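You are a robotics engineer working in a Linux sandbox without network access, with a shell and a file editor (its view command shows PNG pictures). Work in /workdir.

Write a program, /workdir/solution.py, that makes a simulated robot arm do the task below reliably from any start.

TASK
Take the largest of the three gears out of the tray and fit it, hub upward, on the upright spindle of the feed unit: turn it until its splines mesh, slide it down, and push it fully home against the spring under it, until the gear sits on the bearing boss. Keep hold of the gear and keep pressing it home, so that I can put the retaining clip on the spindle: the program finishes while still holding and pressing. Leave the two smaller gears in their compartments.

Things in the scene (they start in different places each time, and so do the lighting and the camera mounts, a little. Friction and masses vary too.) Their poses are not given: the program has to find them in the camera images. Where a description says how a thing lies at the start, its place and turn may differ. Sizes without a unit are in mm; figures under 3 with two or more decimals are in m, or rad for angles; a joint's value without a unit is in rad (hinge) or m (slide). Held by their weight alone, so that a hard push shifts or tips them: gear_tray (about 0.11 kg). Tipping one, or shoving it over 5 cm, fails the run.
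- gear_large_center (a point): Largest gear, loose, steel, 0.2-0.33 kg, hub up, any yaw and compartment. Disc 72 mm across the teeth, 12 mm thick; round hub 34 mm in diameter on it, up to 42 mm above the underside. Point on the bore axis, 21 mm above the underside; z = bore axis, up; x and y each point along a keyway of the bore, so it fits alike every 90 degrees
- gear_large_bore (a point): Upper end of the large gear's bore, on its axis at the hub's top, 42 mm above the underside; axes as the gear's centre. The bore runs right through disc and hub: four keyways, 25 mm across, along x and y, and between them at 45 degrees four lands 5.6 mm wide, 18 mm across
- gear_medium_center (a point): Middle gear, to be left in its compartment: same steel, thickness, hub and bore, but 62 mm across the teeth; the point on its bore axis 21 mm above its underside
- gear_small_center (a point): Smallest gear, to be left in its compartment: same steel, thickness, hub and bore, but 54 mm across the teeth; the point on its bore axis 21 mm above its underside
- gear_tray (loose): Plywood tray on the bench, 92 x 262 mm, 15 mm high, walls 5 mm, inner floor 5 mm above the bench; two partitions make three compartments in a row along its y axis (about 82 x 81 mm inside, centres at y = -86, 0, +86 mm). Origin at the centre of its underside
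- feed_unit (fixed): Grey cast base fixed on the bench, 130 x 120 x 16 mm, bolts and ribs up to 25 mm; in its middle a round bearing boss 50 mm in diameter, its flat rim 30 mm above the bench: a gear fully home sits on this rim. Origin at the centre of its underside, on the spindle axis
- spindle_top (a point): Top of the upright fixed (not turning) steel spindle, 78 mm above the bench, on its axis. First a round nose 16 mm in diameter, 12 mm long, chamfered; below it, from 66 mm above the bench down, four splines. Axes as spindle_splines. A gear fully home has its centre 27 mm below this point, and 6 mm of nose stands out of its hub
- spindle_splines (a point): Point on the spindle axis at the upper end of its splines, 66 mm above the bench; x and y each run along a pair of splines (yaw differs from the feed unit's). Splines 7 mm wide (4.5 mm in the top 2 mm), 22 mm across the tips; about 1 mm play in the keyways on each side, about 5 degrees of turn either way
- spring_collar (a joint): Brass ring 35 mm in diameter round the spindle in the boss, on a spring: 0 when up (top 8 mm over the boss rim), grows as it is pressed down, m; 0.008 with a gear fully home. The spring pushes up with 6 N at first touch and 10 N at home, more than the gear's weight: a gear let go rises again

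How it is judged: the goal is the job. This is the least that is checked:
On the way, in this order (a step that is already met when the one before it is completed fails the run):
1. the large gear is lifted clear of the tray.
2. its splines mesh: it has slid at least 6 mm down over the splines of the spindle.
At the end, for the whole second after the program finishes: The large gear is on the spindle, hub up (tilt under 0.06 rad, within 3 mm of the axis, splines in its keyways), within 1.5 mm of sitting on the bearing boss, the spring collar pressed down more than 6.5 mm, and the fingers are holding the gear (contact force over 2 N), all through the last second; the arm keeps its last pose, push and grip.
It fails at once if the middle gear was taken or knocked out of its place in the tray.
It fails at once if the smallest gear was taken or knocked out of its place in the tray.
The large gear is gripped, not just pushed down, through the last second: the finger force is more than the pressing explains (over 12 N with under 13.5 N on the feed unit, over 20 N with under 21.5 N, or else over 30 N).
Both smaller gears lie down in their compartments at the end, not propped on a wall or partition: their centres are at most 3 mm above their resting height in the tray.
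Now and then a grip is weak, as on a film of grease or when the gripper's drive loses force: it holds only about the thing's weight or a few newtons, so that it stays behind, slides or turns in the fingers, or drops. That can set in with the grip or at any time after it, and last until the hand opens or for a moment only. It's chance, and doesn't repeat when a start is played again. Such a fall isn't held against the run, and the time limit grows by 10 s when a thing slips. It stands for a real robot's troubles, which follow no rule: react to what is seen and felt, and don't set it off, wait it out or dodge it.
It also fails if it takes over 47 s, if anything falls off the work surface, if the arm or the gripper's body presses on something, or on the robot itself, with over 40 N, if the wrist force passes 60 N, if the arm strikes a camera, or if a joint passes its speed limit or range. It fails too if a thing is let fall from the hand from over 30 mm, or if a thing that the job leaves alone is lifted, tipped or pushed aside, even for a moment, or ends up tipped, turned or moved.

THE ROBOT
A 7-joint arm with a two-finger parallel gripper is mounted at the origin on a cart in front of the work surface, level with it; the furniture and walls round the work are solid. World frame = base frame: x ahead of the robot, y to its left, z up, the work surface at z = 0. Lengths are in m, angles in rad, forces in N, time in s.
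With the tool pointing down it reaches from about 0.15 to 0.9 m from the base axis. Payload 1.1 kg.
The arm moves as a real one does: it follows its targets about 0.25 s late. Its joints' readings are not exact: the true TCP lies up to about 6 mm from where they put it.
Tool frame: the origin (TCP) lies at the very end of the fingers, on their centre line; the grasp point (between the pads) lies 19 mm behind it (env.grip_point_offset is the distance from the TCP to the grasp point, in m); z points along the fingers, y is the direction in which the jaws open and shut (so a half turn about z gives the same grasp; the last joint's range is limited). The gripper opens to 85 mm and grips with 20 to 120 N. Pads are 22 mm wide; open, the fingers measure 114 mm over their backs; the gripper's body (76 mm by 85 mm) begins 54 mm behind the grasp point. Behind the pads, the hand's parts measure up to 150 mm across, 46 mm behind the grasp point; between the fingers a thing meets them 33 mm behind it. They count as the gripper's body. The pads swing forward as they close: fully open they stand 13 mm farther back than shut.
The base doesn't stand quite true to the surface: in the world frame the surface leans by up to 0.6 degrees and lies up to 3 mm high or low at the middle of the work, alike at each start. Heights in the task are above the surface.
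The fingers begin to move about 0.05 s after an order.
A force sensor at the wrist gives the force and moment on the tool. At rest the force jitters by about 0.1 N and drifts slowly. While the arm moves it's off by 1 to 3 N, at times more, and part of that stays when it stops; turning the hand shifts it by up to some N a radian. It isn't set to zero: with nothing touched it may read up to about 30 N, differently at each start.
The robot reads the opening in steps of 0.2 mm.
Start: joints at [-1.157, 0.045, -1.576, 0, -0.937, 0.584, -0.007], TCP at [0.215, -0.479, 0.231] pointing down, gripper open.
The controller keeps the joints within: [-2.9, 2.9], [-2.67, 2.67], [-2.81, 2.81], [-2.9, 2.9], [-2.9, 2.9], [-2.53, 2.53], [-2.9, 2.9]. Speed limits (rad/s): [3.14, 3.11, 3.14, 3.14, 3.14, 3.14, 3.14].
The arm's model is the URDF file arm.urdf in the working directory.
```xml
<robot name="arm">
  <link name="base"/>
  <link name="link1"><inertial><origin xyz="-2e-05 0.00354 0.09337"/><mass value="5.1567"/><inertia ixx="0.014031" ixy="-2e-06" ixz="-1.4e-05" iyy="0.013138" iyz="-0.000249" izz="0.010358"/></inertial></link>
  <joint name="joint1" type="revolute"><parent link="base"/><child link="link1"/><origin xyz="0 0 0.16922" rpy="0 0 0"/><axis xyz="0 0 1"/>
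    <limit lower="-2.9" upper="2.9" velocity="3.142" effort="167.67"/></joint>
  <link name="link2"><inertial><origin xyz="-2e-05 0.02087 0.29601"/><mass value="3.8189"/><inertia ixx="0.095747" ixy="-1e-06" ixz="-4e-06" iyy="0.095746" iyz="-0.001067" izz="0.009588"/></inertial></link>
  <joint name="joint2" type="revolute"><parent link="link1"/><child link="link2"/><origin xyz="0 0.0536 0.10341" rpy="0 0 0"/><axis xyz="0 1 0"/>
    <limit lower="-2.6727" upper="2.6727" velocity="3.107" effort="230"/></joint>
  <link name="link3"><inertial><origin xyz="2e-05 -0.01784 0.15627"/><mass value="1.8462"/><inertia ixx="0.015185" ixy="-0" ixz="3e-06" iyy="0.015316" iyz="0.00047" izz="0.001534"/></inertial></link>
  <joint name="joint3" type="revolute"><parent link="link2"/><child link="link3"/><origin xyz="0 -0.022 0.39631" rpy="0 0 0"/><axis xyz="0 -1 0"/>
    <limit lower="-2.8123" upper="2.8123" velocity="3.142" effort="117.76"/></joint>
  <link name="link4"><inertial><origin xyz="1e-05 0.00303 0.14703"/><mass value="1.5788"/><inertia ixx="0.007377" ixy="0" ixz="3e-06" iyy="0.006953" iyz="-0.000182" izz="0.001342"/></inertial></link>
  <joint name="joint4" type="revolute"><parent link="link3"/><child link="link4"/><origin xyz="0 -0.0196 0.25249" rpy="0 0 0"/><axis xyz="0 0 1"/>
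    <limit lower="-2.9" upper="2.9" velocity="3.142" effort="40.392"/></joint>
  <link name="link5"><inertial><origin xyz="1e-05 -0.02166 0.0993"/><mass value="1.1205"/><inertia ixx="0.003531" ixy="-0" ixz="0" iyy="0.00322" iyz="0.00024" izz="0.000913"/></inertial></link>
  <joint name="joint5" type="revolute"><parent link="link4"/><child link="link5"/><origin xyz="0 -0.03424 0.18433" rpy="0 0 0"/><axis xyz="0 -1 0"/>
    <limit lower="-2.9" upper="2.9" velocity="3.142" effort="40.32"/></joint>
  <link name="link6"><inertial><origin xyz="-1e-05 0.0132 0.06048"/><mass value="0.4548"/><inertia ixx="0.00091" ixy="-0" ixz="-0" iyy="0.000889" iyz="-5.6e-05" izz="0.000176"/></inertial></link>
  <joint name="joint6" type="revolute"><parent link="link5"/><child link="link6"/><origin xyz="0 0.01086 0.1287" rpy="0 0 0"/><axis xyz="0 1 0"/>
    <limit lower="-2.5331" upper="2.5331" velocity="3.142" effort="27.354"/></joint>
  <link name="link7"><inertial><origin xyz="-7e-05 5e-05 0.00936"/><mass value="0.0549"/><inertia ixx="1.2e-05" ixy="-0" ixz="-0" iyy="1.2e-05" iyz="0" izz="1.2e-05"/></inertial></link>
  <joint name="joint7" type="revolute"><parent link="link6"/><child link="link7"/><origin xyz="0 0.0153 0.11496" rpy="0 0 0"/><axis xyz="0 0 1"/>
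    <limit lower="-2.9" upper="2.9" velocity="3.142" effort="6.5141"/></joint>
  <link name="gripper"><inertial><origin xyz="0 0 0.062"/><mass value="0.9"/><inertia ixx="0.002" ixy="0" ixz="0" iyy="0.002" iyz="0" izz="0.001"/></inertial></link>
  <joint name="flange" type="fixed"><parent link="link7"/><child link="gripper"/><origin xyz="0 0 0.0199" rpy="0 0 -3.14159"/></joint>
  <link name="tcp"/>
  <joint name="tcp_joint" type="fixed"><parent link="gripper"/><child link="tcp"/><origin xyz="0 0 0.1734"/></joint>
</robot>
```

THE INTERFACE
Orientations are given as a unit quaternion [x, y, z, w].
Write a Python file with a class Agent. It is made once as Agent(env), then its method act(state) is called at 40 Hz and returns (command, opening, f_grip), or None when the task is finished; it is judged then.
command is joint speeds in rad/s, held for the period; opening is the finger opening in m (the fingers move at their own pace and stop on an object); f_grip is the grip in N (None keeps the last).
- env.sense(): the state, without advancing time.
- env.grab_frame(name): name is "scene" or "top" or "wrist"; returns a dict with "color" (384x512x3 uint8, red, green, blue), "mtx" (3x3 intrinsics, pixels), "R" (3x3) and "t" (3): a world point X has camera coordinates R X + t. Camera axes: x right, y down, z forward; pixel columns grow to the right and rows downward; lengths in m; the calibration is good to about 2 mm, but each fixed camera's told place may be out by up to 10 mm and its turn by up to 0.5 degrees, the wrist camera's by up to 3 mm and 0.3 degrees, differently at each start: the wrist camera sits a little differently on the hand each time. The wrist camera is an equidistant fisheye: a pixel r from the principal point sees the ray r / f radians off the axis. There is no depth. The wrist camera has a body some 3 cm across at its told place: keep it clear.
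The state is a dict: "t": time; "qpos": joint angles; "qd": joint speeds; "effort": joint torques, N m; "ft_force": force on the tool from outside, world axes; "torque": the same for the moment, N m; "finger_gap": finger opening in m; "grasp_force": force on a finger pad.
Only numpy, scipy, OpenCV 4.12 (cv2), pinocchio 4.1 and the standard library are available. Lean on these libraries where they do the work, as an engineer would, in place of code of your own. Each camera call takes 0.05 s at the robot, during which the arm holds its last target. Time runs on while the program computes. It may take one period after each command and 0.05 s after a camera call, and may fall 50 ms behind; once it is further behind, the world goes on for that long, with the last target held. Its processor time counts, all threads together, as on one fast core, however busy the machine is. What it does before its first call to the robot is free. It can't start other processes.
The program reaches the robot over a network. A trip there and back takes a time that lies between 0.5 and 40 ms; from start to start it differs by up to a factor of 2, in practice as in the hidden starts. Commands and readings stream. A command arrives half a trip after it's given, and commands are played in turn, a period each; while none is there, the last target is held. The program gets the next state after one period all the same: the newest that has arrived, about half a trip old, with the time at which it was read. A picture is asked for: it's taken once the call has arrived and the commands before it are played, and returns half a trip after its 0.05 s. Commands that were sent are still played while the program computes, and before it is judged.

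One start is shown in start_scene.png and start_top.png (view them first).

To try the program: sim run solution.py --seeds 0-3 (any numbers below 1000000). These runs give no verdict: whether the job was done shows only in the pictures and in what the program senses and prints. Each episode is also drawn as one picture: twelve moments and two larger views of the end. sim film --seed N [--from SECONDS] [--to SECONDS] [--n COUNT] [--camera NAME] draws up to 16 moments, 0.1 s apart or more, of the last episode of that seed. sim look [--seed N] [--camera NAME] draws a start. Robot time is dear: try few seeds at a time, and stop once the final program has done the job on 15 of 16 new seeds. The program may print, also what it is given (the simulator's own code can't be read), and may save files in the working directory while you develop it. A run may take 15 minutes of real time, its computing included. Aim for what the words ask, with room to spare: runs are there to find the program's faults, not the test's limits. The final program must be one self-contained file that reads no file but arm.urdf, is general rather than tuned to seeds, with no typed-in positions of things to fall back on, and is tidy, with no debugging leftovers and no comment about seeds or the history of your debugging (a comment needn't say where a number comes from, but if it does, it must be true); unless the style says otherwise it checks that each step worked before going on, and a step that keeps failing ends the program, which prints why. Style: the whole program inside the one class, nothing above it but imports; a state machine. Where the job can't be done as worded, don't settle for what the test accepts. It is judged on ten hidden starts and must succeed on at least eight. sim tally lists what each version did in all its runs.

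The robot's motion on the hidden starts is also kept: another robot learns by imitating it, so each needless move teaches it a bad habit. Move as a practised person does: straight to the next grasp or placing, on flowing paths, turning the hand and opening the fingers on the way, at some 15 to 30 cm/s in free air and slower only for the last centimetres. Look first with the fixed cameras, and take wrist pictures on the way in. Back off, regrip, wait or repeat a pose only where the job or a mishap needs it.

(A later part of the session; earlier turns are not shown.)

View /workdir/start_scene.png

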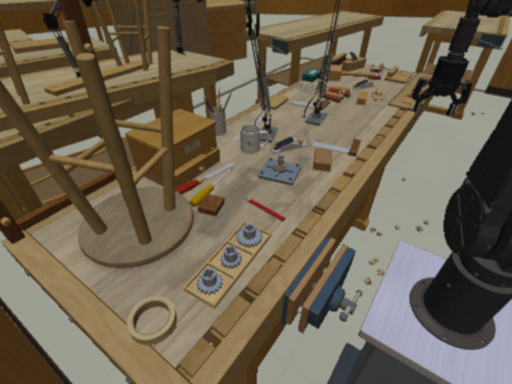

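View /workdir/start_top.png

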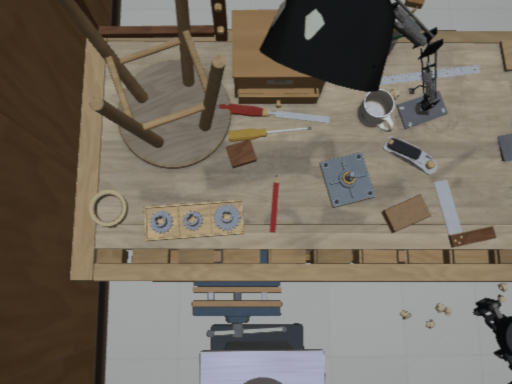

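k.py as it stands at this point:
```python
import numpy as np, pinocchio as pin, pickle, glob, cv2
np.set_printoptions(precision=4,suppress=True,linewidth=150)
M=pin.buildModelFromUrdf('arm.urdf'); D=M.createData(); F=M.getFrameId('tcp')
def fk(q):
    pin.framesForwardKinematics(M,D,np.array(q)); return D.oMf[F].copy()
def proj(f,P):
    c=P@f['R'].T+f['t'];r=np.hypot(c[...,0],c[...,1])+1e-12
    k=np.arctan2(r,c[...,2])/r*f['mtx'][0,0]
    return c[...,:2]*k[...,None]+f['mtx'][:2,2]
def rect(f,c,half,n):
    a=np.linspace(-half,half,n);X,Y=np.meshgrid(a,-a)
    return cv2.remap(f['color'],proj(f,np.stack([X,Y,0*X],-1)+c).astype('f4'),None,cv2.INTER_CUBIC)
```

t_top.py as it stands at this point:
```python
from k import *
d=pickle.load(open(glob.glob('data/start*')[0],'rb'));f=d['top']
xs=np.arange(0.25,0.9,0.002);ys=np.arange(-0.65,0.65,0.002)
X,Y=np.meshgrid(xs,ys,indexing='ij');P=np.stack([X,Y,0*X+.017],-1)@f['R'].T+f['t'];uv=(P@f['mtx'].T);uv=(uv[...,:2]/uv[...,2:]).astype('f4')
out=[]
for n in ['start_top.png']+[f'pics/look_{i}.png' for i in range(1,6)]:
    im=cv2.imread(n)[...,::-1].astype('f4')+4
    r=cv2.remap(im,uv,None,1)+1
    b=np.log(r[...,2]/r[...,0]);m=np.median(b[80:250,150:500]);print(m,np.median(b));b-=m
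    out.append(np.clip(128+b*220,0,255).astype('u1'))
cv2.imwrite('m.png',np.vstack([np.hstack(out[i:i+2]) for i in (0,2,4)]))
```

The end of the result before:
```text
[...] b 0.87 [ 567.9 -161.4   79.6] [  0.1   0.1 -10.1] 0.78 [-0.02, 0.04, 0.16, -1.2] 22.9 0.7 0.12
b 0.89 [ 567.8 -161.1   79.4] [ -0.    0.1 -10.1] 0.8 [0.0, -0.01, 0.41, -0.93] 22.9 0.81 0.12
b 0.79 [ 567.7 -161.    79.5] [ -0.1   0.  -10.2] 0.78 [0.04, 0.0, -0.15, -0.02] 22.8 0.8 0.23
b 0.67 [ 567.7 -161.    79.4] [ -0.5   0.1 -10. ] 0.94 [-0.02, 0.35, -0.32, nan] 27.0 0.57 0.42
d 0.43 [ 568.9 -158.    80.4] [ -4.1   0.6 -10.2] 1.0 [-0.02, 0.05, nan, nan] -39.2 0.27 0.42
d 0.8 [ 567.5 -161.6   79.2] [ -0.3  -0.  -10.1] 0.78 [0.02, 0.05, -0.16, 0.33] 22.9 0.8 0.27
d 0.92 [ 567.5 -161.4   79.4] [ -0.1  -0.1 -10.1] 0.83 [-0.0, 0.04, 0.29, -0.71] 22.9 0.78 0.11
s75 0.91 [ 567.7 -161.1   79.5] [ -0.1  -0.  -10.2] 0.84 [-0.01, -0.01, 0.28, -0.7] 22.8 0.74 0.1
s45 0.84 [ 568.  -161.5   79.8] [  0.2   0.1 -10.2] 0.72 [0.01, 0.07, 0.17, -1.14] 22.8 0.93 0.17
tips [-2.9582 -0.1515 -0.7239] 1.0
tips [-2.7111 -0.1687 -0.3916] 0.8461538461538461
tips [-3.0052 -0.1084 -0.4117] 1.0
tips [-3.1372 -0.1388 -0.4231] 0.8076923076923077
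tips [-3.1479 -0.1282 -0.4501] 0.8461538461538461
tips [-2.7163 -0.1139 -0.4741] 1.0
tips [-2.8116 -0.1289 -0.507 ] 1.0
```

```bash
cd /workdir; cat > solution.py <<'E'
import cv2
import numpy as np
import pinocchio as pin
from scipy.interpolate import BPoly
from scipy.optimize import least_squares
from scipy.spatial.transform import Rotation


class Agent:
    """Fits the largest gear on the splined spindle and keeps it pressed home.

    A state machine. Each state is a generator that yields once per control
    period and returns the next state, or None to end the program.

        survey -> reach -> grip -> carry -> slide -> press -> (done)

    After a mishap:
        blocked   the gear stops early: mesh (turn it) or recentre (aim again)
        regrip    the grip is weak: rest the gear, open, and take it again
        search    the gear has left the hand: find it, then reach again

    Poses are pin.SE3. The gear and the feed unit have their origins at the
    centres of their undersides, z up; the gear's x runs along a keyway.
    """

    DT = 0.025
    UP = np.array([0.0, 0.0, 1.0])

    # Heights over the gear's underside, m.
    DISC_TOP, HUB_TOP, GRASP_HEIGHT = 0.012, 0.042, 0.015
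    # Heights over the bench, m.
    TRAY_FLOOR, PLATE_EDGE, BOSS_TOP, COLLAR_TOP = 0.005, 0.014, 0.030, 0.038
    SPLINE_TOP, NOSE_TOP, HOVER_HEIGHT = 0.066, 0.078, 0.084

    TRAVEL_SPEED, TRAVEL_ACCEL, JOINT_SPEED = 0.30, 0.6, 2.0
    WIDE_OPEN, HUB_OPEN = 0.085, 0.054
    SOFT_GRIP, FIRM_GRIP = 25.0, 60.0
    TOUCH_FORCE, PRESS_FORCE = 5.0, 18.0
    MAX_TRIES = 3

    # One point of a visible edge: where it is, its outward normal, the picture
    # channel that shows it, +1 if that channel falls outward, and whether it
    # only shows while the wall under it faces the camera.
    EDGE = np.dtype([("at", float, 3), ("normal", float, 3), ("channel", int),
                     ("sign", float), ("walled", bool)])
    BRIGHT, BLUE = 0, 1

    def __init__(self, env):
        cv2.setNumThreads(1)
        self.env = env
        self.model = pin.buildModelFromUrdf("arm.urdf")
        self.data = self.model.createData()
        self.tcp = self.model.getFrameId("tcp")
        self._build_shapes()

        self.state = None             # newest readings
        self.tool = None              # measured tool pose
        self.joints = None            # commanded joint angles
        self.target = None            # commanded tool pose
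        self.opening, self.squeeze = self.WIDE_OPEN, self.SOFT_GRIP
        self.forces, self.grips = [], []
        self.tare = np.zeros(3)       # wrist force with the gear hanging free
        self.sag = np.zeros(3)        # measured less commanded place, at rest
        self.give = np.zeros(3)       # sideways shift yielded to the spindle

        self.mount = None             # told pose of the wrist camera on the tool
        self.tip_shifts = []          # fingertips as seen, less as told
        self.heading = None           # the hand's yaw for picking
        self.gear = None              # pose of the gear where it lies
        self.held = None              # pose of the gear in the tool frame
        self.unit = None              # pose of the feed unit
        self.spline_views = []        # weighted spline yaws, as exp(4i yaw)
        self.twist = 0.0              # correction to that yaw, found by feel

        self.tries = {}
        self.running = self._survey()

    def act(self, state):
        self.state = state
        self.tool = self._forward(state["qpos"])
        self.forces = self.forces[-11:] + [np.array(state["ft_force"])]
        self.grips = self.grips[-3:] + [state["grasp_force"]]
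        if self.joints is None:
            self.joints, self.target = np.array(state["qpos"]), self.tool.copy()
        while True:
            try:
                next(self.running)
                return self._joint_speeds(), self.opening, self.squeeze
            except StopIteration as transition:
                if transition.value is None:
                    return None
                self.running = transition.value()

    # ------------------------------------------------------------------ states

    def _survey(self):
        """Find the feed unit and the largest gear with the top camera."""
        units, gears = self._read_bench(self._picture("top"))
        if len(units) != 1 or len(gears) != 3:
            yield
            return self._retry(self._survey, "the feed unit and the three gears are not in view")
        self.unit = units[0]
        self.gear = pin.SE3(np.eye(3), gears[-1])
        # The wrist camera will lead the gear to the spindle.
        way = self.unit.translation - np.mean(gears, axis=0)
        self.heading = np.arctan2(way[1], way[0])
        picture = self._picture("wrist")
        self.mount = self.tool.actInv(picture["camera"])
        self._see_fingertips(picture)
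        return self._reach

    def _reach(self):
        """Bring the fingers round the hub, looking at spindle and gear on the way."""
        start = self._distance(self._grasp_pose())
        marks = [mark for mark in (0.17, 0.09, 0.05) if mark < start]
        sightings = 0 if not self.tries.keys() - {"_survey"} else 1
        passing = not self.spline_views
        for _ in self._travel(self._grasp_pose, rise=0.0, drop=min(0.15, start)):
            left = self._distance(self._grasp_pose())
            if passing and left < np.linalg.norm(self.unit.translation - self.gear.translation):
                passing = False
                picture = self._picture("wrist")
                self._see_fingertips(picture)
                self._see_unit(picture)
            elif marks and left < marks[0]:
                marks.pop(0)
                self.opening = self.HUB_OPEN
                gear = self._see_gear(self._picture("wrist"), self.gear)
                if gear is not None:
                    self.gear = gear
                    sightings += 1
                elif not sightings and len(marks) < 2:
                    return self._retry(self._search, "the wrist camera does not find the large gear")
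        self.opening = self.HUB_OPEN
        if not (yield from self._settle(self._grasp_pose)):
            return self._retry(self._search, "the hand does not get down to the gear")
        return self._grip

    def _grip(self):
        """Close softly: the pads swing forward and would ram the gear into its support."""
        self.opening, self.squeeze = 0.0, self.SOFT_GRIP
        for _ in range(self._periods(0.8)):
            yield
            if self.state["finger_gap"] > 0.042:
                self.sag = self.tool.translation - self.target.translation
            if min(self.grips[-2:]) > 0.6 * self.SOFT_GRIP:
                break
        if self._empty() or self.state["finger_gap"] > 0.038:
            return self._retry(self._search, "the fingers do not close on the hub")
        self.held = self.tool.actInv(self.gear)
        if self._weak():
            return self._retry(self._regrip, "the grip stays weak")
        if self._on_spindle():
            self.squeeze = self.FIRM_GRIP
            return self._slide
        return self._carry

    def _carry(self):
        """Lift the gear over to the spindle in one arc, turning keyways to splines."""
        marks = [0.125, 0.085, 0.055]
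        lifted = aimed = False
        for _ in self._travel(lambda: self._fit_pose(self.HOVER_HEIGHT),
                              rise=0.13, drop=0.035, end_speed=0.02):
            risen = self.tool.act(self.held).translation - self.gear.translation
            way = (self.unit.translation - self.tool.translation)[:2]
            if self._empty():
                return self._retry(self._search, "the gear keeps slipping out of the fingers")
            if self._weak() and np.linalg.norm(risen) < 0.03:
                return self._retry(self._regrip, "the grip stays weak")
            if risen[2] > 0.001:
                self.squeeze = self.FIRM_GRIP
            if not lifted and risen[2] > 0.025:
                lifted = True
                if not self._see_held(self._picture("wrist")):
                    return self._retry(self._search, "the gear does not come up with the hand")
            elif marks and np.linalg.norm(way) < marks[0]:
                marks.pop(0)
                picture = self._picture("wrist")
                self._see_held(picture)
                aimed |= self._see_unit(picture)
        if not aimed:
            return self._retry(self._recentre, "the wrist camera does not find the spindle")
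        return self._slide

    def _slide(self):
        """Lower the gear over nose and splines until it meets something."""
        while True:
            height = self._height()
            if self._empty():
                return self._retry(self._search, "the gear keeps slipping out of the fingers")
            if height > self.HOVER_HEIGHT - 0.002:
                self.tare = np.median(self.forces, axis=0)
            if height < self.COLLAR_TOP + 0.002:
                return self._press
            if self._load()[2] > self.TOUCH_FORCE:
                return self._blocked
            if height > self.SPLINE_TOP - 0.003:
                speed = 0.018
            else:
                speed = np.interp(height - self.COLLAR_TOP, [0.004, 0.018], [0.012, 0.05])
            self._feed(speed)
            yield

    def _press(self):
        """Push against the spring until the boss stops the gear, and check the result."""
        steady = 0
        for _ in range(self._periods(6.0)):
            if self._empty():
                return self._retry(self._search, "the gear keeps slipping out of the fingers")
            if self._weak():
                return self._retry(self._regrip, "the grip stays weak")
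            lack = self.PRESS_FORCE - self._load()[2]
            steady = steady + 1 if abs(lack) < 3.5 else 0
            if steady >= self._periods(0.3):
                break
            self._feed(np.clip(0.0003 * lack, -0.005, 0.005))
            yield
        else:
            return self._retry(self._recentre, "the pressing force does not settle")
        if not self._see_held(self._picture("wrist")) or self._height() > self.BOSS_TOP + 0.003:
            return self._retry(self._recentre, "the gear jams short of the boss")
        yield
        if self.grips[-1] < 0.6 * self.FIRM_GRIP:
            return self._retry(self._regrip, "the grip stays weak")
        if self._load()[2] < self.PRESS_FORCE - 4.5:
            return self._retry(self._press, "the pressing force does not last")
        print(f"Gear home: pressing with {self._load()[2]:.0f} N, gripping with {self.grips[-1]:.0f} N.")
        return None

    def _blocked(self):
        """Take the load off, and tell from the gear's height what stopped it."""
        self._halt()
        yield
        self._see_held(self._picture("wrist"))
        height = self._height()
        if height < self.COLLAR_TOP + 0.004:
            return self._press
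        if height > self.SPLINE_TOP + 0.005:
            return self._retry(self._recentre, "the bore does not go over the spindle's nose")
        return self._retry(self._mesh, "the splines do not mesh")

    def _mesh(self):
        """Turn the gear to and fro under a light push until it sinks into the splines."""
        sunk = min(self._height(), self.SPLINE_TOP - 0.001) - 0.003
        for end in self.twist + np.radians([12, -12, 45, -45]):
            while abs(end - self.twist) > 1e-6:
                if self._empty() or self._height() < sunk:
                    return self._slide
                if self._weak():
                    return self._retry(self._regrip, "the grip stays weak")
                load = self._load()[2]
                if load > 0.5 * self.TOUCH_FORCE:
                    self.twist += np.clip(end - self.twist, -0.3 * self.DT, 0.3 * self.DT)
                self._feed(np.clip(0.0005 * (7.0 - load), -0.004, 0.004))
                yield
        return self._retry(self._regrip, "the splines do not mesh")

    def _recentre(self):
        """Lift the gear off and draw it back until the camera sees the spindle again."""
        def above():
            return self._fit_pose(self.HOVER_HEIGHT + 0.008)

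        def beside():
            return above() * pin.SE3(np.eye(3), np.array([-0.055, 0.0, 0.0]))

        yield from self._travel(above)
        yield from self._travel(beside)
        yield from self._settle(beside)
        self.give, self.twist = np.zeros(3), 0.0
        picture = self._picture("wrist")
        if not self._see_held(picture):
            return self._retry(self._search, "the gear keeps slipping out of the fingers")
        if not self._see_unit(picture):
            return self._retry(self._recentre, "the wrist camera does not find the spindle")
        yield from self._travel(lambda: self._fit_pose(self.HOVER_HEIGHT), drop=0.015, end_speed=0.02)
        return self._slide

    def _regrip(self):
        """Rest the gear on the spindle or where it was picked, and open the fingers."""
        if self._on_spindle():
            rest = self._fit_pose(np.clip(self._height(), self.COLLAR_TOP, self.SPLINE_TOP + 0.002))
        else:
            rest = self.gear * self.held.inverse()
        yield from self._travel(lambda: rest)
        yield from self._settle(lambda: rest)
        self.opening = self.HUB_OPEN
        yield from range(self._periods(0.35))
        gear = self._see_gear(self._picture("wrist"), self.tool.act(self.held))
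        if gear is None:
            return self._retry(self._search, "the wrist camera does not find the large gear")
        self.gear = gear
        return self._reach

    def _search(self):
        """Open the hand and look for the gear from above where it was last known."""
        last = self.gear if self.held is None else self.tool.act(self.held)
        self.held, self.opening = None, self.WIDE_OPEN
        height = 0.10 + 0.04 * self.tries["_search"]
        lookout = pin.SE3(pin.rpy.rpyToMatrix(np.pi, 0.0, self.heading),
                          np.append(last.translation[:2], height))
        yield from self._travel(lambda: lookout)
        yield from self._settle(lambda: lookout)
        gear = self._find_gear(self._picture("wrist"), last.translation[:2],
                               np.arange(0.0, self.NOSE_TOP, 0.012), span=0.13, count=5)
        if gear is None:
            return self._retry(self._search, "the large gear is not lying hub up anywhere in view")
        self.gear = gear
        return self._reach

    def _retry(self, state, reason):
        """Go to a recovery state, or give up if it has been needed too often."""
        self.tries[state.__name__] = self.tries.get(state.__name__, 0) + 1
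        if self.tries[state.__name__] > self.MAX_TRIES:
            print(f"Stopped: {reason}.")
            return None
        return state

    # -------------------------------------------------------- goals and senses

    def _grasp_pose(self):
        """The tool pose round the hub, along the gear's axis."""
        axis = self.gear.rotation[:, 2]
        lean = pin.Quaternion.FromTwoVectors(self.UP, axis).matrix()
        return pin.SE3(lean @ pin.rpy.rpyToMatrix(np.pi, 0.0, self.heading),
                       self.gear.translation + self.GRASP_HEIGHT * axis)

    def _fit_pose(self, height):
        """The nearest tool pose that has the held gear on the spindle, keyways on splines."""
        now = pin.rpy.matrixToRpy(self.unit.actInv(self.target * self.held).rotation)[2]
        splines = np.angle(sum(self.spline_views)) / 4 + self.twist
        yaw = now + (splines - now + np.pi / 4) % (np.pi / 2) - np.pi / 4
        gear = self.unit * pin.SE3(pin.rpy.rpyToMatrix(0.0, 0.0, yaw), height * self.UP)
        return pin.SE3(np.eye(3), self.give - self.sag) * gear * self.held.inverse()

    def _height(self):
        """Height of the held gear's underside over the feed unit's."""
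        return self.unit.actInv(self.tool * self.held).translation[2]

    def _on_spindle(self):
        place = self.unit.actInv(self.tool * self.held).translation
        return np.linalg.norm(place[:2]) < 0.008 and place[2] < self.NOSE_TOP

    def _distance(self, pose):
        return np.linalg.norm(pose.translation - self.tool.translation)

    def _load(self):
        return np.mean(self.forces[-2:], axis=0) - self.tare

    def _empty(self):
        return self.state["finger_gap"] < 0.026

    def _weak(self):
        return max(self.grips) < 0.5 * self.SOFT_GRIP

    # ------------------------------------------------------------------ motion

    def _periods(self, seconds):
        return round(seconds / self.DT)

    def _forward(self, joints):
        pin.framesForwardKinematics(self.model, self.data, np.asarray(joints))
        return self.data.oMf[self.tcp].copy()

    def _joint_speeds(self):
        """The joint speeds that take the commanded pose to the target in one period."""
        joints = self.joints
        for _ in range(3):
            error = pin.log6(self._forward(joints).actInv(self.target)).vector
            jacobian = pin.computeFrameJacobian(self.model, self.data, joints, self.tcp)
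            joints = np.clip(joints + np.linalg.lstsq(jacobian, error, rcond=1e-3)[0],
                             self.model.lowerPositionLimit + 0.05, self.model.upperPositionLimit - 0.05)
        speeds = (joints - self.joints) / self.DT
        speeds /= max(1.0, np.abs(speeds).max() / self.JOINT_SPEED)
        self.joints = self.joints + speeds * self.DT
        return speeds

    def _travel(self, goal, rise=0.0, drop=0.0, end_speed=0.01):
        """Follow a Bezier curve to goal(), which may change on the way.

        The curve leaves upward if `rise` is given and arrives from above if `drop` is.
        """
        start, end = self.target.copy(), goal()
        leave = [0.0, 0.6 * rise, rise] if rise else [0.0]
        arrive = [drop, 0.6 * drop, 0.0] if drop else [0.0]
        grid = np.linspace(0.0, 1.0, 200)
        along = speed = 0.0
        while along < 1.0:
            end = pin.SE3.Interpolate(end, goal(), 0.2)
            corners = np.vstack([start.translation + np.outer(leave, self.UP),
                                 end.translation - np.outer(arrive, end.rotation[:, 2])])
            curve = BPoly(corners[:, None], [0.0, 1.0])
            lengths = np.append(0.0, np.cumsum(np.linalg.norm(np.diff(curve(grid), axis=0), axis=1) + 1e-9))
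            done = np.interp(along, grid, lengths)
            left = lengths[-1] - done
            turn = pin.log3(start.rotation.T @ end.rotation)
            speed = min(speed + self.TRAVEL_ACCEL * self.DT, self.TRAVEL_SPEED,
                        end_speed + min(5.0 * left, np.sqrt(self.TRAVEL_ACCEL * left)),
                        0.8 * lengths[-1] / (np.linalg.norm(turn) + 1e-9))
            done += speed * self.DT
            along = np.interp(done, lengths, grid)
            share = min(1.0, done / (0.8 * lengths[-1]))
            self.target = pin.SE3(start.rotation @ pin.exp3(turn * share ** 2 * (3 - 2 * share)), curve(along))
            yield

    def _settle(self, goal):
        """Let the arm catch up with goal(); returns whether it did."""
        for _ in range(self._periods(1.0)):
            if self._distance(goal()) < 0.0025:
                return True
            self.target = pin.SE3.Interpolate(self.target, goal(), 0.2)
            yield
        return False

    def _feed(self, speed):
        """One period along the spindle, downward positive, yielding to side forces."""
        side = self._load()[:2]
        self.give[:2] += 0.0003 * (side - np.clip(side, -2.0, 2.0)) * self.DT
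        height = self.unit.actInv((self.target * self.held).translation + self.sag - self.give)[2]
        self.target = pin.SE3.Interpolate(self.target, self._fit_pose(height), 0.2)
        self.target.translation -= speed * self.DT * self.unit.rotation[:, 2]

    def _halt(self):
        """Pull the target back to the height that the lagging arm has reached."""
        self.target.translation[2] = self.tool.translation[2] - self.sag[2]

    # ------------------------------------------------------------------ vision

    def _build_shapes(self):
        """Edge models of the large gear, the feed unit and the open fingertips."""
        def edges(rows, copies, phase=0.0, channel=self.BRIGHT, sign=1.0, walled=False):
            turns = Rotation.from_rotvec(np.outer(phase + np.arange(copies) * 2 * np.pi / copies, self.UP))
            return np.array([(turn @ row[:3], turn @ row[3:], channel, sign, walled)
                             for turn in turns.as_matrix() for row in np.array(rows)], self.EDGE)

        def arc(radius, z, angles=(0.0,)):
            return [(radius * np.cos(a), radius * np.sin(a), z, np.cos(a), np.sin(a), 0) for a in angles]

        def facing_x(x, ys, z, side=1):
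            return [(x, y, z, side, 0, 0) for y in ys]

        def flanks(xs, half_width, z, side=1):
            return [(x, s * half_width, z, 0, s * side, 0) for x in xs for s in (-1, 1)]

        hub, disc = self.HUB_TOP, self.DISC_TOP
        land = facing_x(0.009, np.linspace(-0.0018, 0.0018, 4), hub, -1) + flanks((0.010, 0.011), 0.0028, hub)
        tooth = arc(0.0361, disc, (-0.02, 0.02)) + flanks((0.034,), 0.0026, disc)
        self.gear_edges = np.concatenate([
            edges(arc(0.0168, hub), 56, walled=True),
            edges(arc(0.0128, hub, np.linspace(-0.42, 0.42, 9)), 4, walled=True),
            edges(land, 4, np.pi / 4, walled=True),
            edges(tooth, 20, walled=True),
            edges(arc(0.0316, disc, (-0.02, 0.02)), 20, np.pi / 20, walled=True)])
        self.gear_edges["normal"][56:92] *= -1
        self.unit_edges = np.concatenate([
            edges(facing_x(0.065, np.linspace(-0.05, 0.05, 20), self.PLATE_EDGE), 2, channel=self.BLUE),
            edges(flanks(np.linspace(-0.055, 0.055, 20), 0.060, self.PLATE_EDGE), 1, channel=self.BLUE),
            edges(arc(0.0175, self.COLLAR_TOP), 40, channel=self.BLUE, sign=-1.0),
            edges(arc(0.0060, self.NOSE_TOP), 24)])
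        tips = (facing_x(0.0105, np.outer((-1, 1), np.linspace(0.045, 0.048, 5)).ravel(), 0.013)
                + flanks(np.linspace(-0.006, 0.006, 8), self.WIDE_OPEN / 2, 0.013, -1))
        self.tip_edges = edges(tips, 1, sign=-1.0)

    def _picture(self, name):
        """A frame with brightness and blueness channels, and the poses it was taken from."""
        frame = self.env.grab_frame(name)
        color = frame["color"].astype(np.float32) + 5.0
        camera = pin.SE3(np.array(frame["R"]), np.array(frame["t"])).inverse()
        tool = self.tool
        if name == "wrist" and self.mount is not None:
            tool = camera * self.mount.inverse()
            camera.translation -= tool.rotation @ self._tip_shift()
        return {"channels": (cv2.cvtColor(color, cv2.COLOR_RGB2GRAY), 150 * np.log(color[..., 2] / color[..., 0])),
                "steel": 1.5 * color[..., 2] - 0.5 * color[..., 0],
                "camera": camera, "tool": tool, "mtx": np.array(frame["mtx"]), "fisheye": name == "wrist"}

    def _tip_shift(self):
        return np.mean(self.tip_shifts, axis=0) if self.tip_shifts else np.zeros(3)

    @staticmethod
    def _project(picture, points):
        local = (points - picture["camera"].translation) @ picture["camera"].rotation
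        radius = np.hypot(local[..., :1], local[..., 1:2]) + 1e-12
        scale = np.arctan2(radius, local[..., 2:]) / radius if picture["fisheye"] else 1 / local[..., 2:]
        return local[..., :2] * scale * picture["mtx"][0, 0] + picture["mtx"][:2, 2]

    @staticmethod
    def _sample(image, pixels):
        return cv2.remap(image, pixels.astype(np.float32), None, cv2.INTER_CUBIC, borderMode=cv2.BORDER_REPLICATE)

    def _plan_view(self, picture, image, centre, span, step):
        """The image laid on the level plane through `centre`, and the place of each cell."""
        ticks = np.arange(-round(span / step), round(span / step) + 1) * step
        places = centre + np.stack(np.meshgrid(ticks, ticks, [0.0]), axis=-1)[:, :, 0]
        return self._sample(image, self._project(picture, places)), places

    def _read_bench(self, picture):
        """Rough poses of feed units, and places of the gears in the tray from small to large."""
        step = 0.0025
        blue, places = self._plan_view(picture, picture["channels"][self.BLUE],
                                       self.PLATE_EDGE * self.UP, 0.9, step)
        steel = blue > np.median(picture["channels"][self.BLUE]) + 20
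        units, gears = [], []
        for outline in cv2.findContours(steel.astype(np.uint8), cv2.RETR_LIST, cv2.CHAIN_APPROX_NONE)[0]:
            centre, sides, angle = cv2.minAreaRect(outline)
            place = places[0, 0, :2] + np.array(centre) * step
            short, long = np.sort(sides) * step
            area = -cv2.contourArea(outline, oriented=True) * step ** 2
            if 0.11 < short and long < 0.145 and area > 0.85 * short * long:
                yaw = np.radians(angle if sides[0] > sides[1] else angle + 90)
                units.append(pin.SE3(pin.rpy.rpyToMatrix(0.0, 0.0, yaw), np.append(place, 0.0)))
            elif 0.04 < short and long < min(0.08, 1.2 * short) and 0.6 < area / (short * long) < 0.87:
                gears.append((area, np.append(place, self.TRAY_FLOOR)))
        gears = [place for _, place in sorted(gears, key=lambda gear: gear[0])]
        return units, [a for a in gears if any(0.06 < np.linalg.norm(a - b) < 0.115 for b in gears)]

    def _match_ring(self, picture, image, centre, span):
        """How well a ring the size of hub or collar fits at each place round `centre`."""
        radius = np.hypot(*np.mgrid[-20:21, -20:21])
        ring = (np.clip(radius - 12, 0, 1) * np.clip(17.7 - radius, 0, 1)).astype(np.float32)
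        view, places = self._plan_view(picture, image, centre, span + 0.020, 0.001)
        return cv2.matchTemplate(view, ring, cv2.TM_CCOEFF_NORMED).ravel(), places[20:-20, 20:-20].reshape(-1, 3)

    def _fit_edges(self, picture, edges, pose, reaches=(5, 3, 2), stiffness=(30.0, 30.0, 0.1)):
        """Pull an edge model onto the picture, looking `reaches` pixels to either side.

        `stiffness` resists turning about the world axes, in pixels per radian.
        Returns the pose and the share of the visible edge points that agree with it.
        """
        index = np.arange(len(edges))
        for reach in reaches:
            axis, origin = pose.rotation[:, 2], pose.translation
            points, normals = edges["at"] @ pose.rotation.T, edges["normal"] @ pose.rotation.T
            sight = picture["camera"].translation - origin - points
            facing = np.sum(sight * normals, axis=1) / np.linalg.norm(sight, axis=1)
            # A side of the plate that faces the camera meets the bench at its foot.
            points[(edges["at"][:, 2] == self.PLATE_EDGE) & (facing > 0)] -= self.PLATE_EDGE * axis
            pixels = self._project(picture, origin + points)
            tangents = self._project(picture, origin + points + 1e-4 * np.cross(axis, normals)) - pixels
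            across = tangents[:, ::-1] * (-1, 1) / np.linalg.norm(tangents, axis=1, keepdims=True)
            visible = ((facing > 0.06) | ~edges["walled"]) & np.all(
                (pixels > 3) & (pixels < np.array(picture["steel"].shape[::-1]) - 4), axis=1)

            steps = np.arange(-reach - 1, reach + 1.01, 0.125)
            lines = pixels[:, None] + steps[:, None] * across[:, None]
            profiles = np.array([self._sample(image, lines) for image in picture["channels"]])[edges["channel"], index]
            falls = (profiles[:, :-12] - profiles[:, 12:]) * edges["sign"][:, None]
            peak = falls.argmax(axis=1)
            found = visible & (falls[index, peak] > 10) & (peak > 0) & (peak < falls.shape[1] - 1)
            if found.sum() < 12:
                return pose, 0.0
            seen = lines[index, peak + 6][found]

            def misfit(move):
                moved = self._project(picture, origin + move[:3] + points[found] @ pin.exp3(move[3:]).T)
                return np.append(np.sum((moved - seen) * across[found], axis=1), move[3:] * stiffness)

            result = least_squares(misfit, np.zeros(6), loss="soft_l1" if reach > 2 else "cauchy", f_scale=0.5,
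                                   x_scale=[0.001] * 3 + [0.03] * 3, max_nfev=8, ftol=1e-3)
            pose = pin.SE3(pin.exp3(result.x[3:]) @ pose.rotation, origin + result.x[:3])
        return pose, np.sum(np.abs(result.fun[:-3]) < 0.9) / visible.sum()

    def _see_fingertips(self, picture):
        """Correct the wrist camera's place by where it sees the wide open fingertips."""
        if self.state["finger_gap"] < self.WIDE_OPEN - 0.001:
            return
        upright = picture["tool"] * pin.SE3(np.diag([1.0, -1.0, -1.0]), np.zeros(3))
        pose, agreement = self._fit_edges(picture, self.tip_edges, upright, (10, 4, 2), (1e4, 1e4, 1e4))
        shift = self._tip_shift() + picture["tool"].actInv(pose.translation)
        if agreement > 0.8 and np.abs(shift).max() < 0.005:
            self.tip_shifts.append(shift)

    def _see_unit(self, picture):
        """Refine the feed unit's pose and its splines' yaw; returns whether it was seen."""
        scores, places = self._match_ring(picture, -picture["channels"][self.BLUE],
                                          self.unit.act(self.COLLAR_TOP * self.UP), 0.035)
        if scores.max() < 0.5:
            return False
        level = pin.rpy.rpyToMatrix(0.0, 0.0, pin.rpy.matrixToRpy(self.unit.rotation)[2])
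        guess = pin.SE3(level, places[scores.argmax()] - self.COLLAR_TOP * self.UP)
        pose, agreement = self._fit_edges(picture, self.unit_edges, guess, stiffness=(100.0, 100.0, 0.1))
        if agreement < 0.55 or pose.rotation[2, 2] < np.cos(0.04):
            return False
        self.unit = pose
        self._see_splines(picture)
        return True

    def _see_splines(self, picture):
        """Match the splines' bright upper ends where the nose does not hide them."""
        radius, angle = np.meshgrid([0.009, 0.0095, 0.010], np.radians(np.arange(0, 360, 2)))
        z = self.SPLINE_TOP - 0.001
        points = np.dstack([radius * np.cos(angle), radius * np.sin(angle), np.full_like(angle, z)])
        pixels = self._project(picture, points @ self.unit.rotation.T + self.unit.translation)
        eye = self.unit.actInv(picture["camera"].translation)
        slope = eye[:2] / (eye[2] - z)
        clear = np.all([np.linalg.norm(points[..., :2] + slope * up, axis=2) > 0.0084
                        for up in (0.004, 0.008, 0.0115)], axis=0)
        shade = self._sample(picture["steel"], pixels)[clear]
        shade = np.clip(shade / np.percentile(shade, 90), 0.7, 0.95)
        yaws = np.radians(np.arange(-45, 45))
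        off = np.abs((angle[clear] - yaws[:, None] + np.pi / 4) % (np.pi / 2) - np.pi / 4) * radius[clear]
        scores = np.corrcoef(np.clip(0.0035 - off, -0.0005, 0.0005), shade)[-1, :-1]
        if scores.max() > 0.5 and pixels.min() > 0:
            # Views from straight above count the most.
            weight = scores.max() ** 2 / (0.1 + slope @ slope) ** 2
            self.spline_views.append(weight * np.exp(4j * yaws[scores.argmax()]))

    def _fit_gear(self, picture, guess):
        """The large gear's pose near a guess, or None; a smaller gear's teeth do not agree."""
        pose, agreement = self._fit_edges(picture, self.gear_edges, guess)
        return pose if agreement > 0.68 else None

    def _find_gear(self, picture, xy, heights, span, count):
        """Try the `count` likeliest hubs near `xy`, for undersides at these heights."""
        matches = [self._match_ring(picture, picture["steel"], np.append(xy, z + self.HUB_TOP), span)
                   for z in heights]
        scores, places = (np.concatenate(part) for part in zip(*matches))
        places, scores = places[scores > 0.25], scores[scores > 0.25]
        for _ in range(count):
            if not len(scores):
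                break
            hub = places[scores.argmax()]
            pose = self._fit_gear(picture, self._guess_gear(picture, hub))
            if pose is not None:
                return pose
            apart = np.linalg.norm(self._project(picture, places) - self._project(picture, hub), axis=1) > 10
            scores, places = scores[apart], places[apart]
        return None

    def _guess_gear(self, picture, hub):
        """A gear pose with this hub top: yaw from the lands, lean from the teeth."""
        angle = np.radians(np.arange(0, 360, 3))
        lands = hub + 0.0107 * np.dstack([np.cos(angle), np.sin(angle), 0 * angle])
        shade = self._sample(picture["steel"], self._project(picture, lands))[0]
        yaw = np.angle(-shade @ np.exp(4j * angle)) / 4
        level = pin.SE3(pin.rpy.rpyToMatrix(0.0, 0.0, yaw), hub - self.HUB_TOP * self.UP)
        return level

    def _see_gear(self, picture, guess):
        """The large gear's pose within a few centimetres of a guess, or None."""
        if self.held is not None or not np.array_equal(guess.rotation, np.eye(3)):
            pose = self._fit_gear(picture, guess)
            if pose is not None:
                return pose
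        return self._find_gear(picture, guess.translation[:2], guess.translation[2] - np.array([0.0, 0.008, 0.016]),
                               span=0.03, count=1)

    def _see_held(self, picture):
        """Measure how the gear sits in the hand; returns whether the pads still cover its hub."""
        gear = self._see_gear(picture, picture["tool"] * self.held)
        if gear is None:
            return False
        self.held = picture["tool"].actInv(gear)
        return self.held.translation[2] < self.HUB_TOP - 0.008
E
cat > devtail.py <<'E'


import pickle, time
np.set_printoptions(precision=2,suppress=True,linewidth=170)
Base=Agent
class Agent(Base):
    def __init__(s,env):
        super().__init__(env); s.log=[]; s.pics=[]; s.name=None; s.after=None
        class E:
            def grab_frame(_,n):
                f=env.grab_frame(n); s.raw=f; return f
        s.env=E()
    def fmt(s,T): return 'None' if T is None else f'{T.translation*1e3} {np.degrees(pin.rpy.matrixToRpy(T.rotation))}'
    def _picture(s,n):
        p=super()._picture(n); s.pics.append(dict(s.raw,n=n,time=s.state['t'],ph=s.running.__name__,camera=p['camera'].homogeneous,tool=p['tool'].homogeneous,unit=None if s.unit is None else s.unit.homogeneous,held=None if s.held is None else s.held.homogeneous,gear=None if s.gear is None else s.gear.homogeneous)); return p
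    def _fit_edges(s,p,e,*a,**k):
        T,q=super()._fit_edges(p,e,*a,**k)
        w='gear' if e is s.gear_edges else 'unit' if e is s.unit_edges else 'tips' if e is s.tip_edges else None
        if w: print(f"  {s.state['t']:.2f} {w} q={q:.2f}",s.fmt(p['tool'].actInv(T) if w=='tips' or (w=='gear' and s.held is not None) else T))
        return T,q
    def _see_splines(s,p):
        super()._see_splines(p); print('     splines',np.degrees(np.angle(s.spline_views))/4,np.abs(s.spline_views))
    def _retry(s,st,r):
        print('  RETRY',st.__name__,r); return super()._retry(st,r)
    def act(s,st):
        if s.after is None:
            r=super().act(st)
            if r is None: s.after=0
        if s.after is not None:
            s.after+=1; s.state=st; s.tool=s._forward(st['qpos']); r=(np.zeros(7),s.opening,s.squeeze)
            if s.after>40:
                print('END load',st['ft_force']-s.tare,'grip',st['grasp_force'],'h',None if s.held is None else s._height(),'give',s.give*1e3,'sag',s.sag*1e3,'tips',s._tip_shift()*1e3)
                s._picture('wrist')
                n=f'/workdir/data/r_{int(s.pics[0]["color"].sum())}.pkl';print(n)
                pickle.dump((s.log,s.pics),open(n,'wb')); return None
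        n=s.running.__name__ if s.after is None else 'after'
        if n!=s.name: print(f"{st['t']:.2f} {n}"); s.name=n
        s.log.append(dict(st,ph=n,tool=s.tool.homogeneous,target=s.target.homogeneous,tare=s.tare.copy(),twist=s.twist,rel=None if s.held is None else s.unit.actInv(s.tool*s.held).translation.copy()))
        return r
E
cat > show.py <<'E'
from k import *
import sys,os
np.set_printoptions(precision=1)
n=sys.argv[1] if sys.argv[1]!='-' else max(glob.glob('data/r_*'),key=os.path.getmtime)
log,p=pickle.load(open(n,'rb'))
for l in log[::int(sys.argv[4])]:
  if float(sys.argv[2])<=l['t']<=float(sys.argv[3]): print(f"{l['t']:.2f}",l['ph'],1e3*(l['tool'][:3,3] if l['rel'] is None else l['rel']),'lead',1e3*(l['target']-l['tool'])[:3,3],'F',l['ft_force']-(l['tare'] if l['tare'].any() else log[0]['ft_force']),'Mz %.2f gap %.1f g %.0f'%(l['torque'][2],1e3*l['finger_gap'],l['grasp_force']))
E
cat > t3.py <<'E'
from k import *
import solution,time
f=pickle.load(open(glob.glob('data/start*')[0],'rb'))['top']
class E:
    def grab_frame(s,n): return f
a=solution.Agent(E())
for n in ['start_top.png']+[x for x in sorted(glob.glob('pics/look_*')) if x!='pics/look_7.png']:
    f['color']=cv2.imread(n)[...,::-1];t=time.time();u,g=a._read_bench(a._picture('top'));print(n,[x.translation[:2] for x in u],[x[:2] for x in g],round(time.time()-t,3))
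E
python3 t3.py
```

```text
start_top.png [array([ 0.5528, -0.2315])] [array([0.4513, 0.1788]), array([0.4489, 0.2606]), array([0.4576, 0.0885])] 0.569
pics/look_1.png [array([ 0.5761, -0.1806])] [array([0.4987, 0.1237]), array([0.513 , 0.0433]), array([0.48  , 0.2088])] 0.087
pics/look_2.png [array([ 0.55  , -0.1585])] [array([0.5363, 0.1337]), array([0.5106, 0.2169]), array([0.5575, 0.0525])] 0.066
pics/look_3.png [array([ 0.5413, -0.2132])] [array([0.4744, 0.2419]), array([0.4979, 0.1585]), array([0.5125, 0.0787])] 0.058
pics/look_4.png [array([ 0.4919, -0.1709])] [array([0.4655, 0.1815]), array([0.459, 0.098]), array([0.4662, 0.2663])] 0.052
pics/look_5.png [array([ 0.4858, -0.1171])] [array([0.5242, 0.0845]), array([0.5149, 0.247 ]), array([0.5181, 0.1669])] 0.057
pics/look_6.png [array([ 0.5731, -0.25  ])] [array([0.5408, 0.221 ]), array([0.51  , 0.0587]), array([0.5262, 0.136 ])] 0.058
```

```bash
cd /workdir; cat solution.py devtail.py > dev.py; sim run dev.py --seeds 3; python3 show.py - 3 30 3
```

```text
seed 3: stopped at 4.13 s: the program stopped with an error, or used up its computing time (4.13 s, 0.41 s of it while the program computed)
  peaks (forces smoothed over 0.04 s; joint_speed as a share of its limit): {'wrist_N': 30.48, 'joint_speed': 0.6}
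  printed:
    Traceback (most recent call last):
      File "/workdir/dev.py", line 680, in act
        r=super().act(st)
      File "/workdir/dev.py", line 87, in act
        next(self.running)
        ~~~~^^^^^^^^^^^^^^
    TypeError: 'method' object is not an iterator
      0.00 tips q=1.00 [-0.06 -0.53 -3.15] [180.  -0.   0.]
    0.00 _reach
      RETRY _search the hand does not get down to the gear
    1.45 _search
      2.75 gear q=0.64 [514.08 170.61   3.47] [ 0.79  0.7  14.88]
      2.75 gear q=0.18 [527.56 113.26  58.67] [ 1.1   0.45 12.43]
      2.75 gear q=0.21 [538.01  60.08  59.61] [ -4.95  -2.7  -23.42]
      2.75 gear q=0.98 [531.87  86.85   3.69] [  0.04  -0.42 -19.82]
      2.75 tips q=1.00 [-0.24  0.03  1.02] [180.  -0.   0.]
    2.75 _reach
    3.90 _grip
      RETRY _recentre the wrist camera does not find the spindle
seed 3 drawn, picture: /workdir/pics/film_4_3.png
1 run
Traceback (most recent call last):
  File "/workdir/show.py", line 4, in <module>
    n=sys.argv[1] if sys.argv[1]!='-' else max(glob.glob('data/r_*'),key=os.path.getmtime)
                                           ~~~^^^^^^^^^^^^^^^^^^^^^^^^^^^^^^^^^^^^^^^^^^^^
ValueError: max() iterable argument is empty
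```

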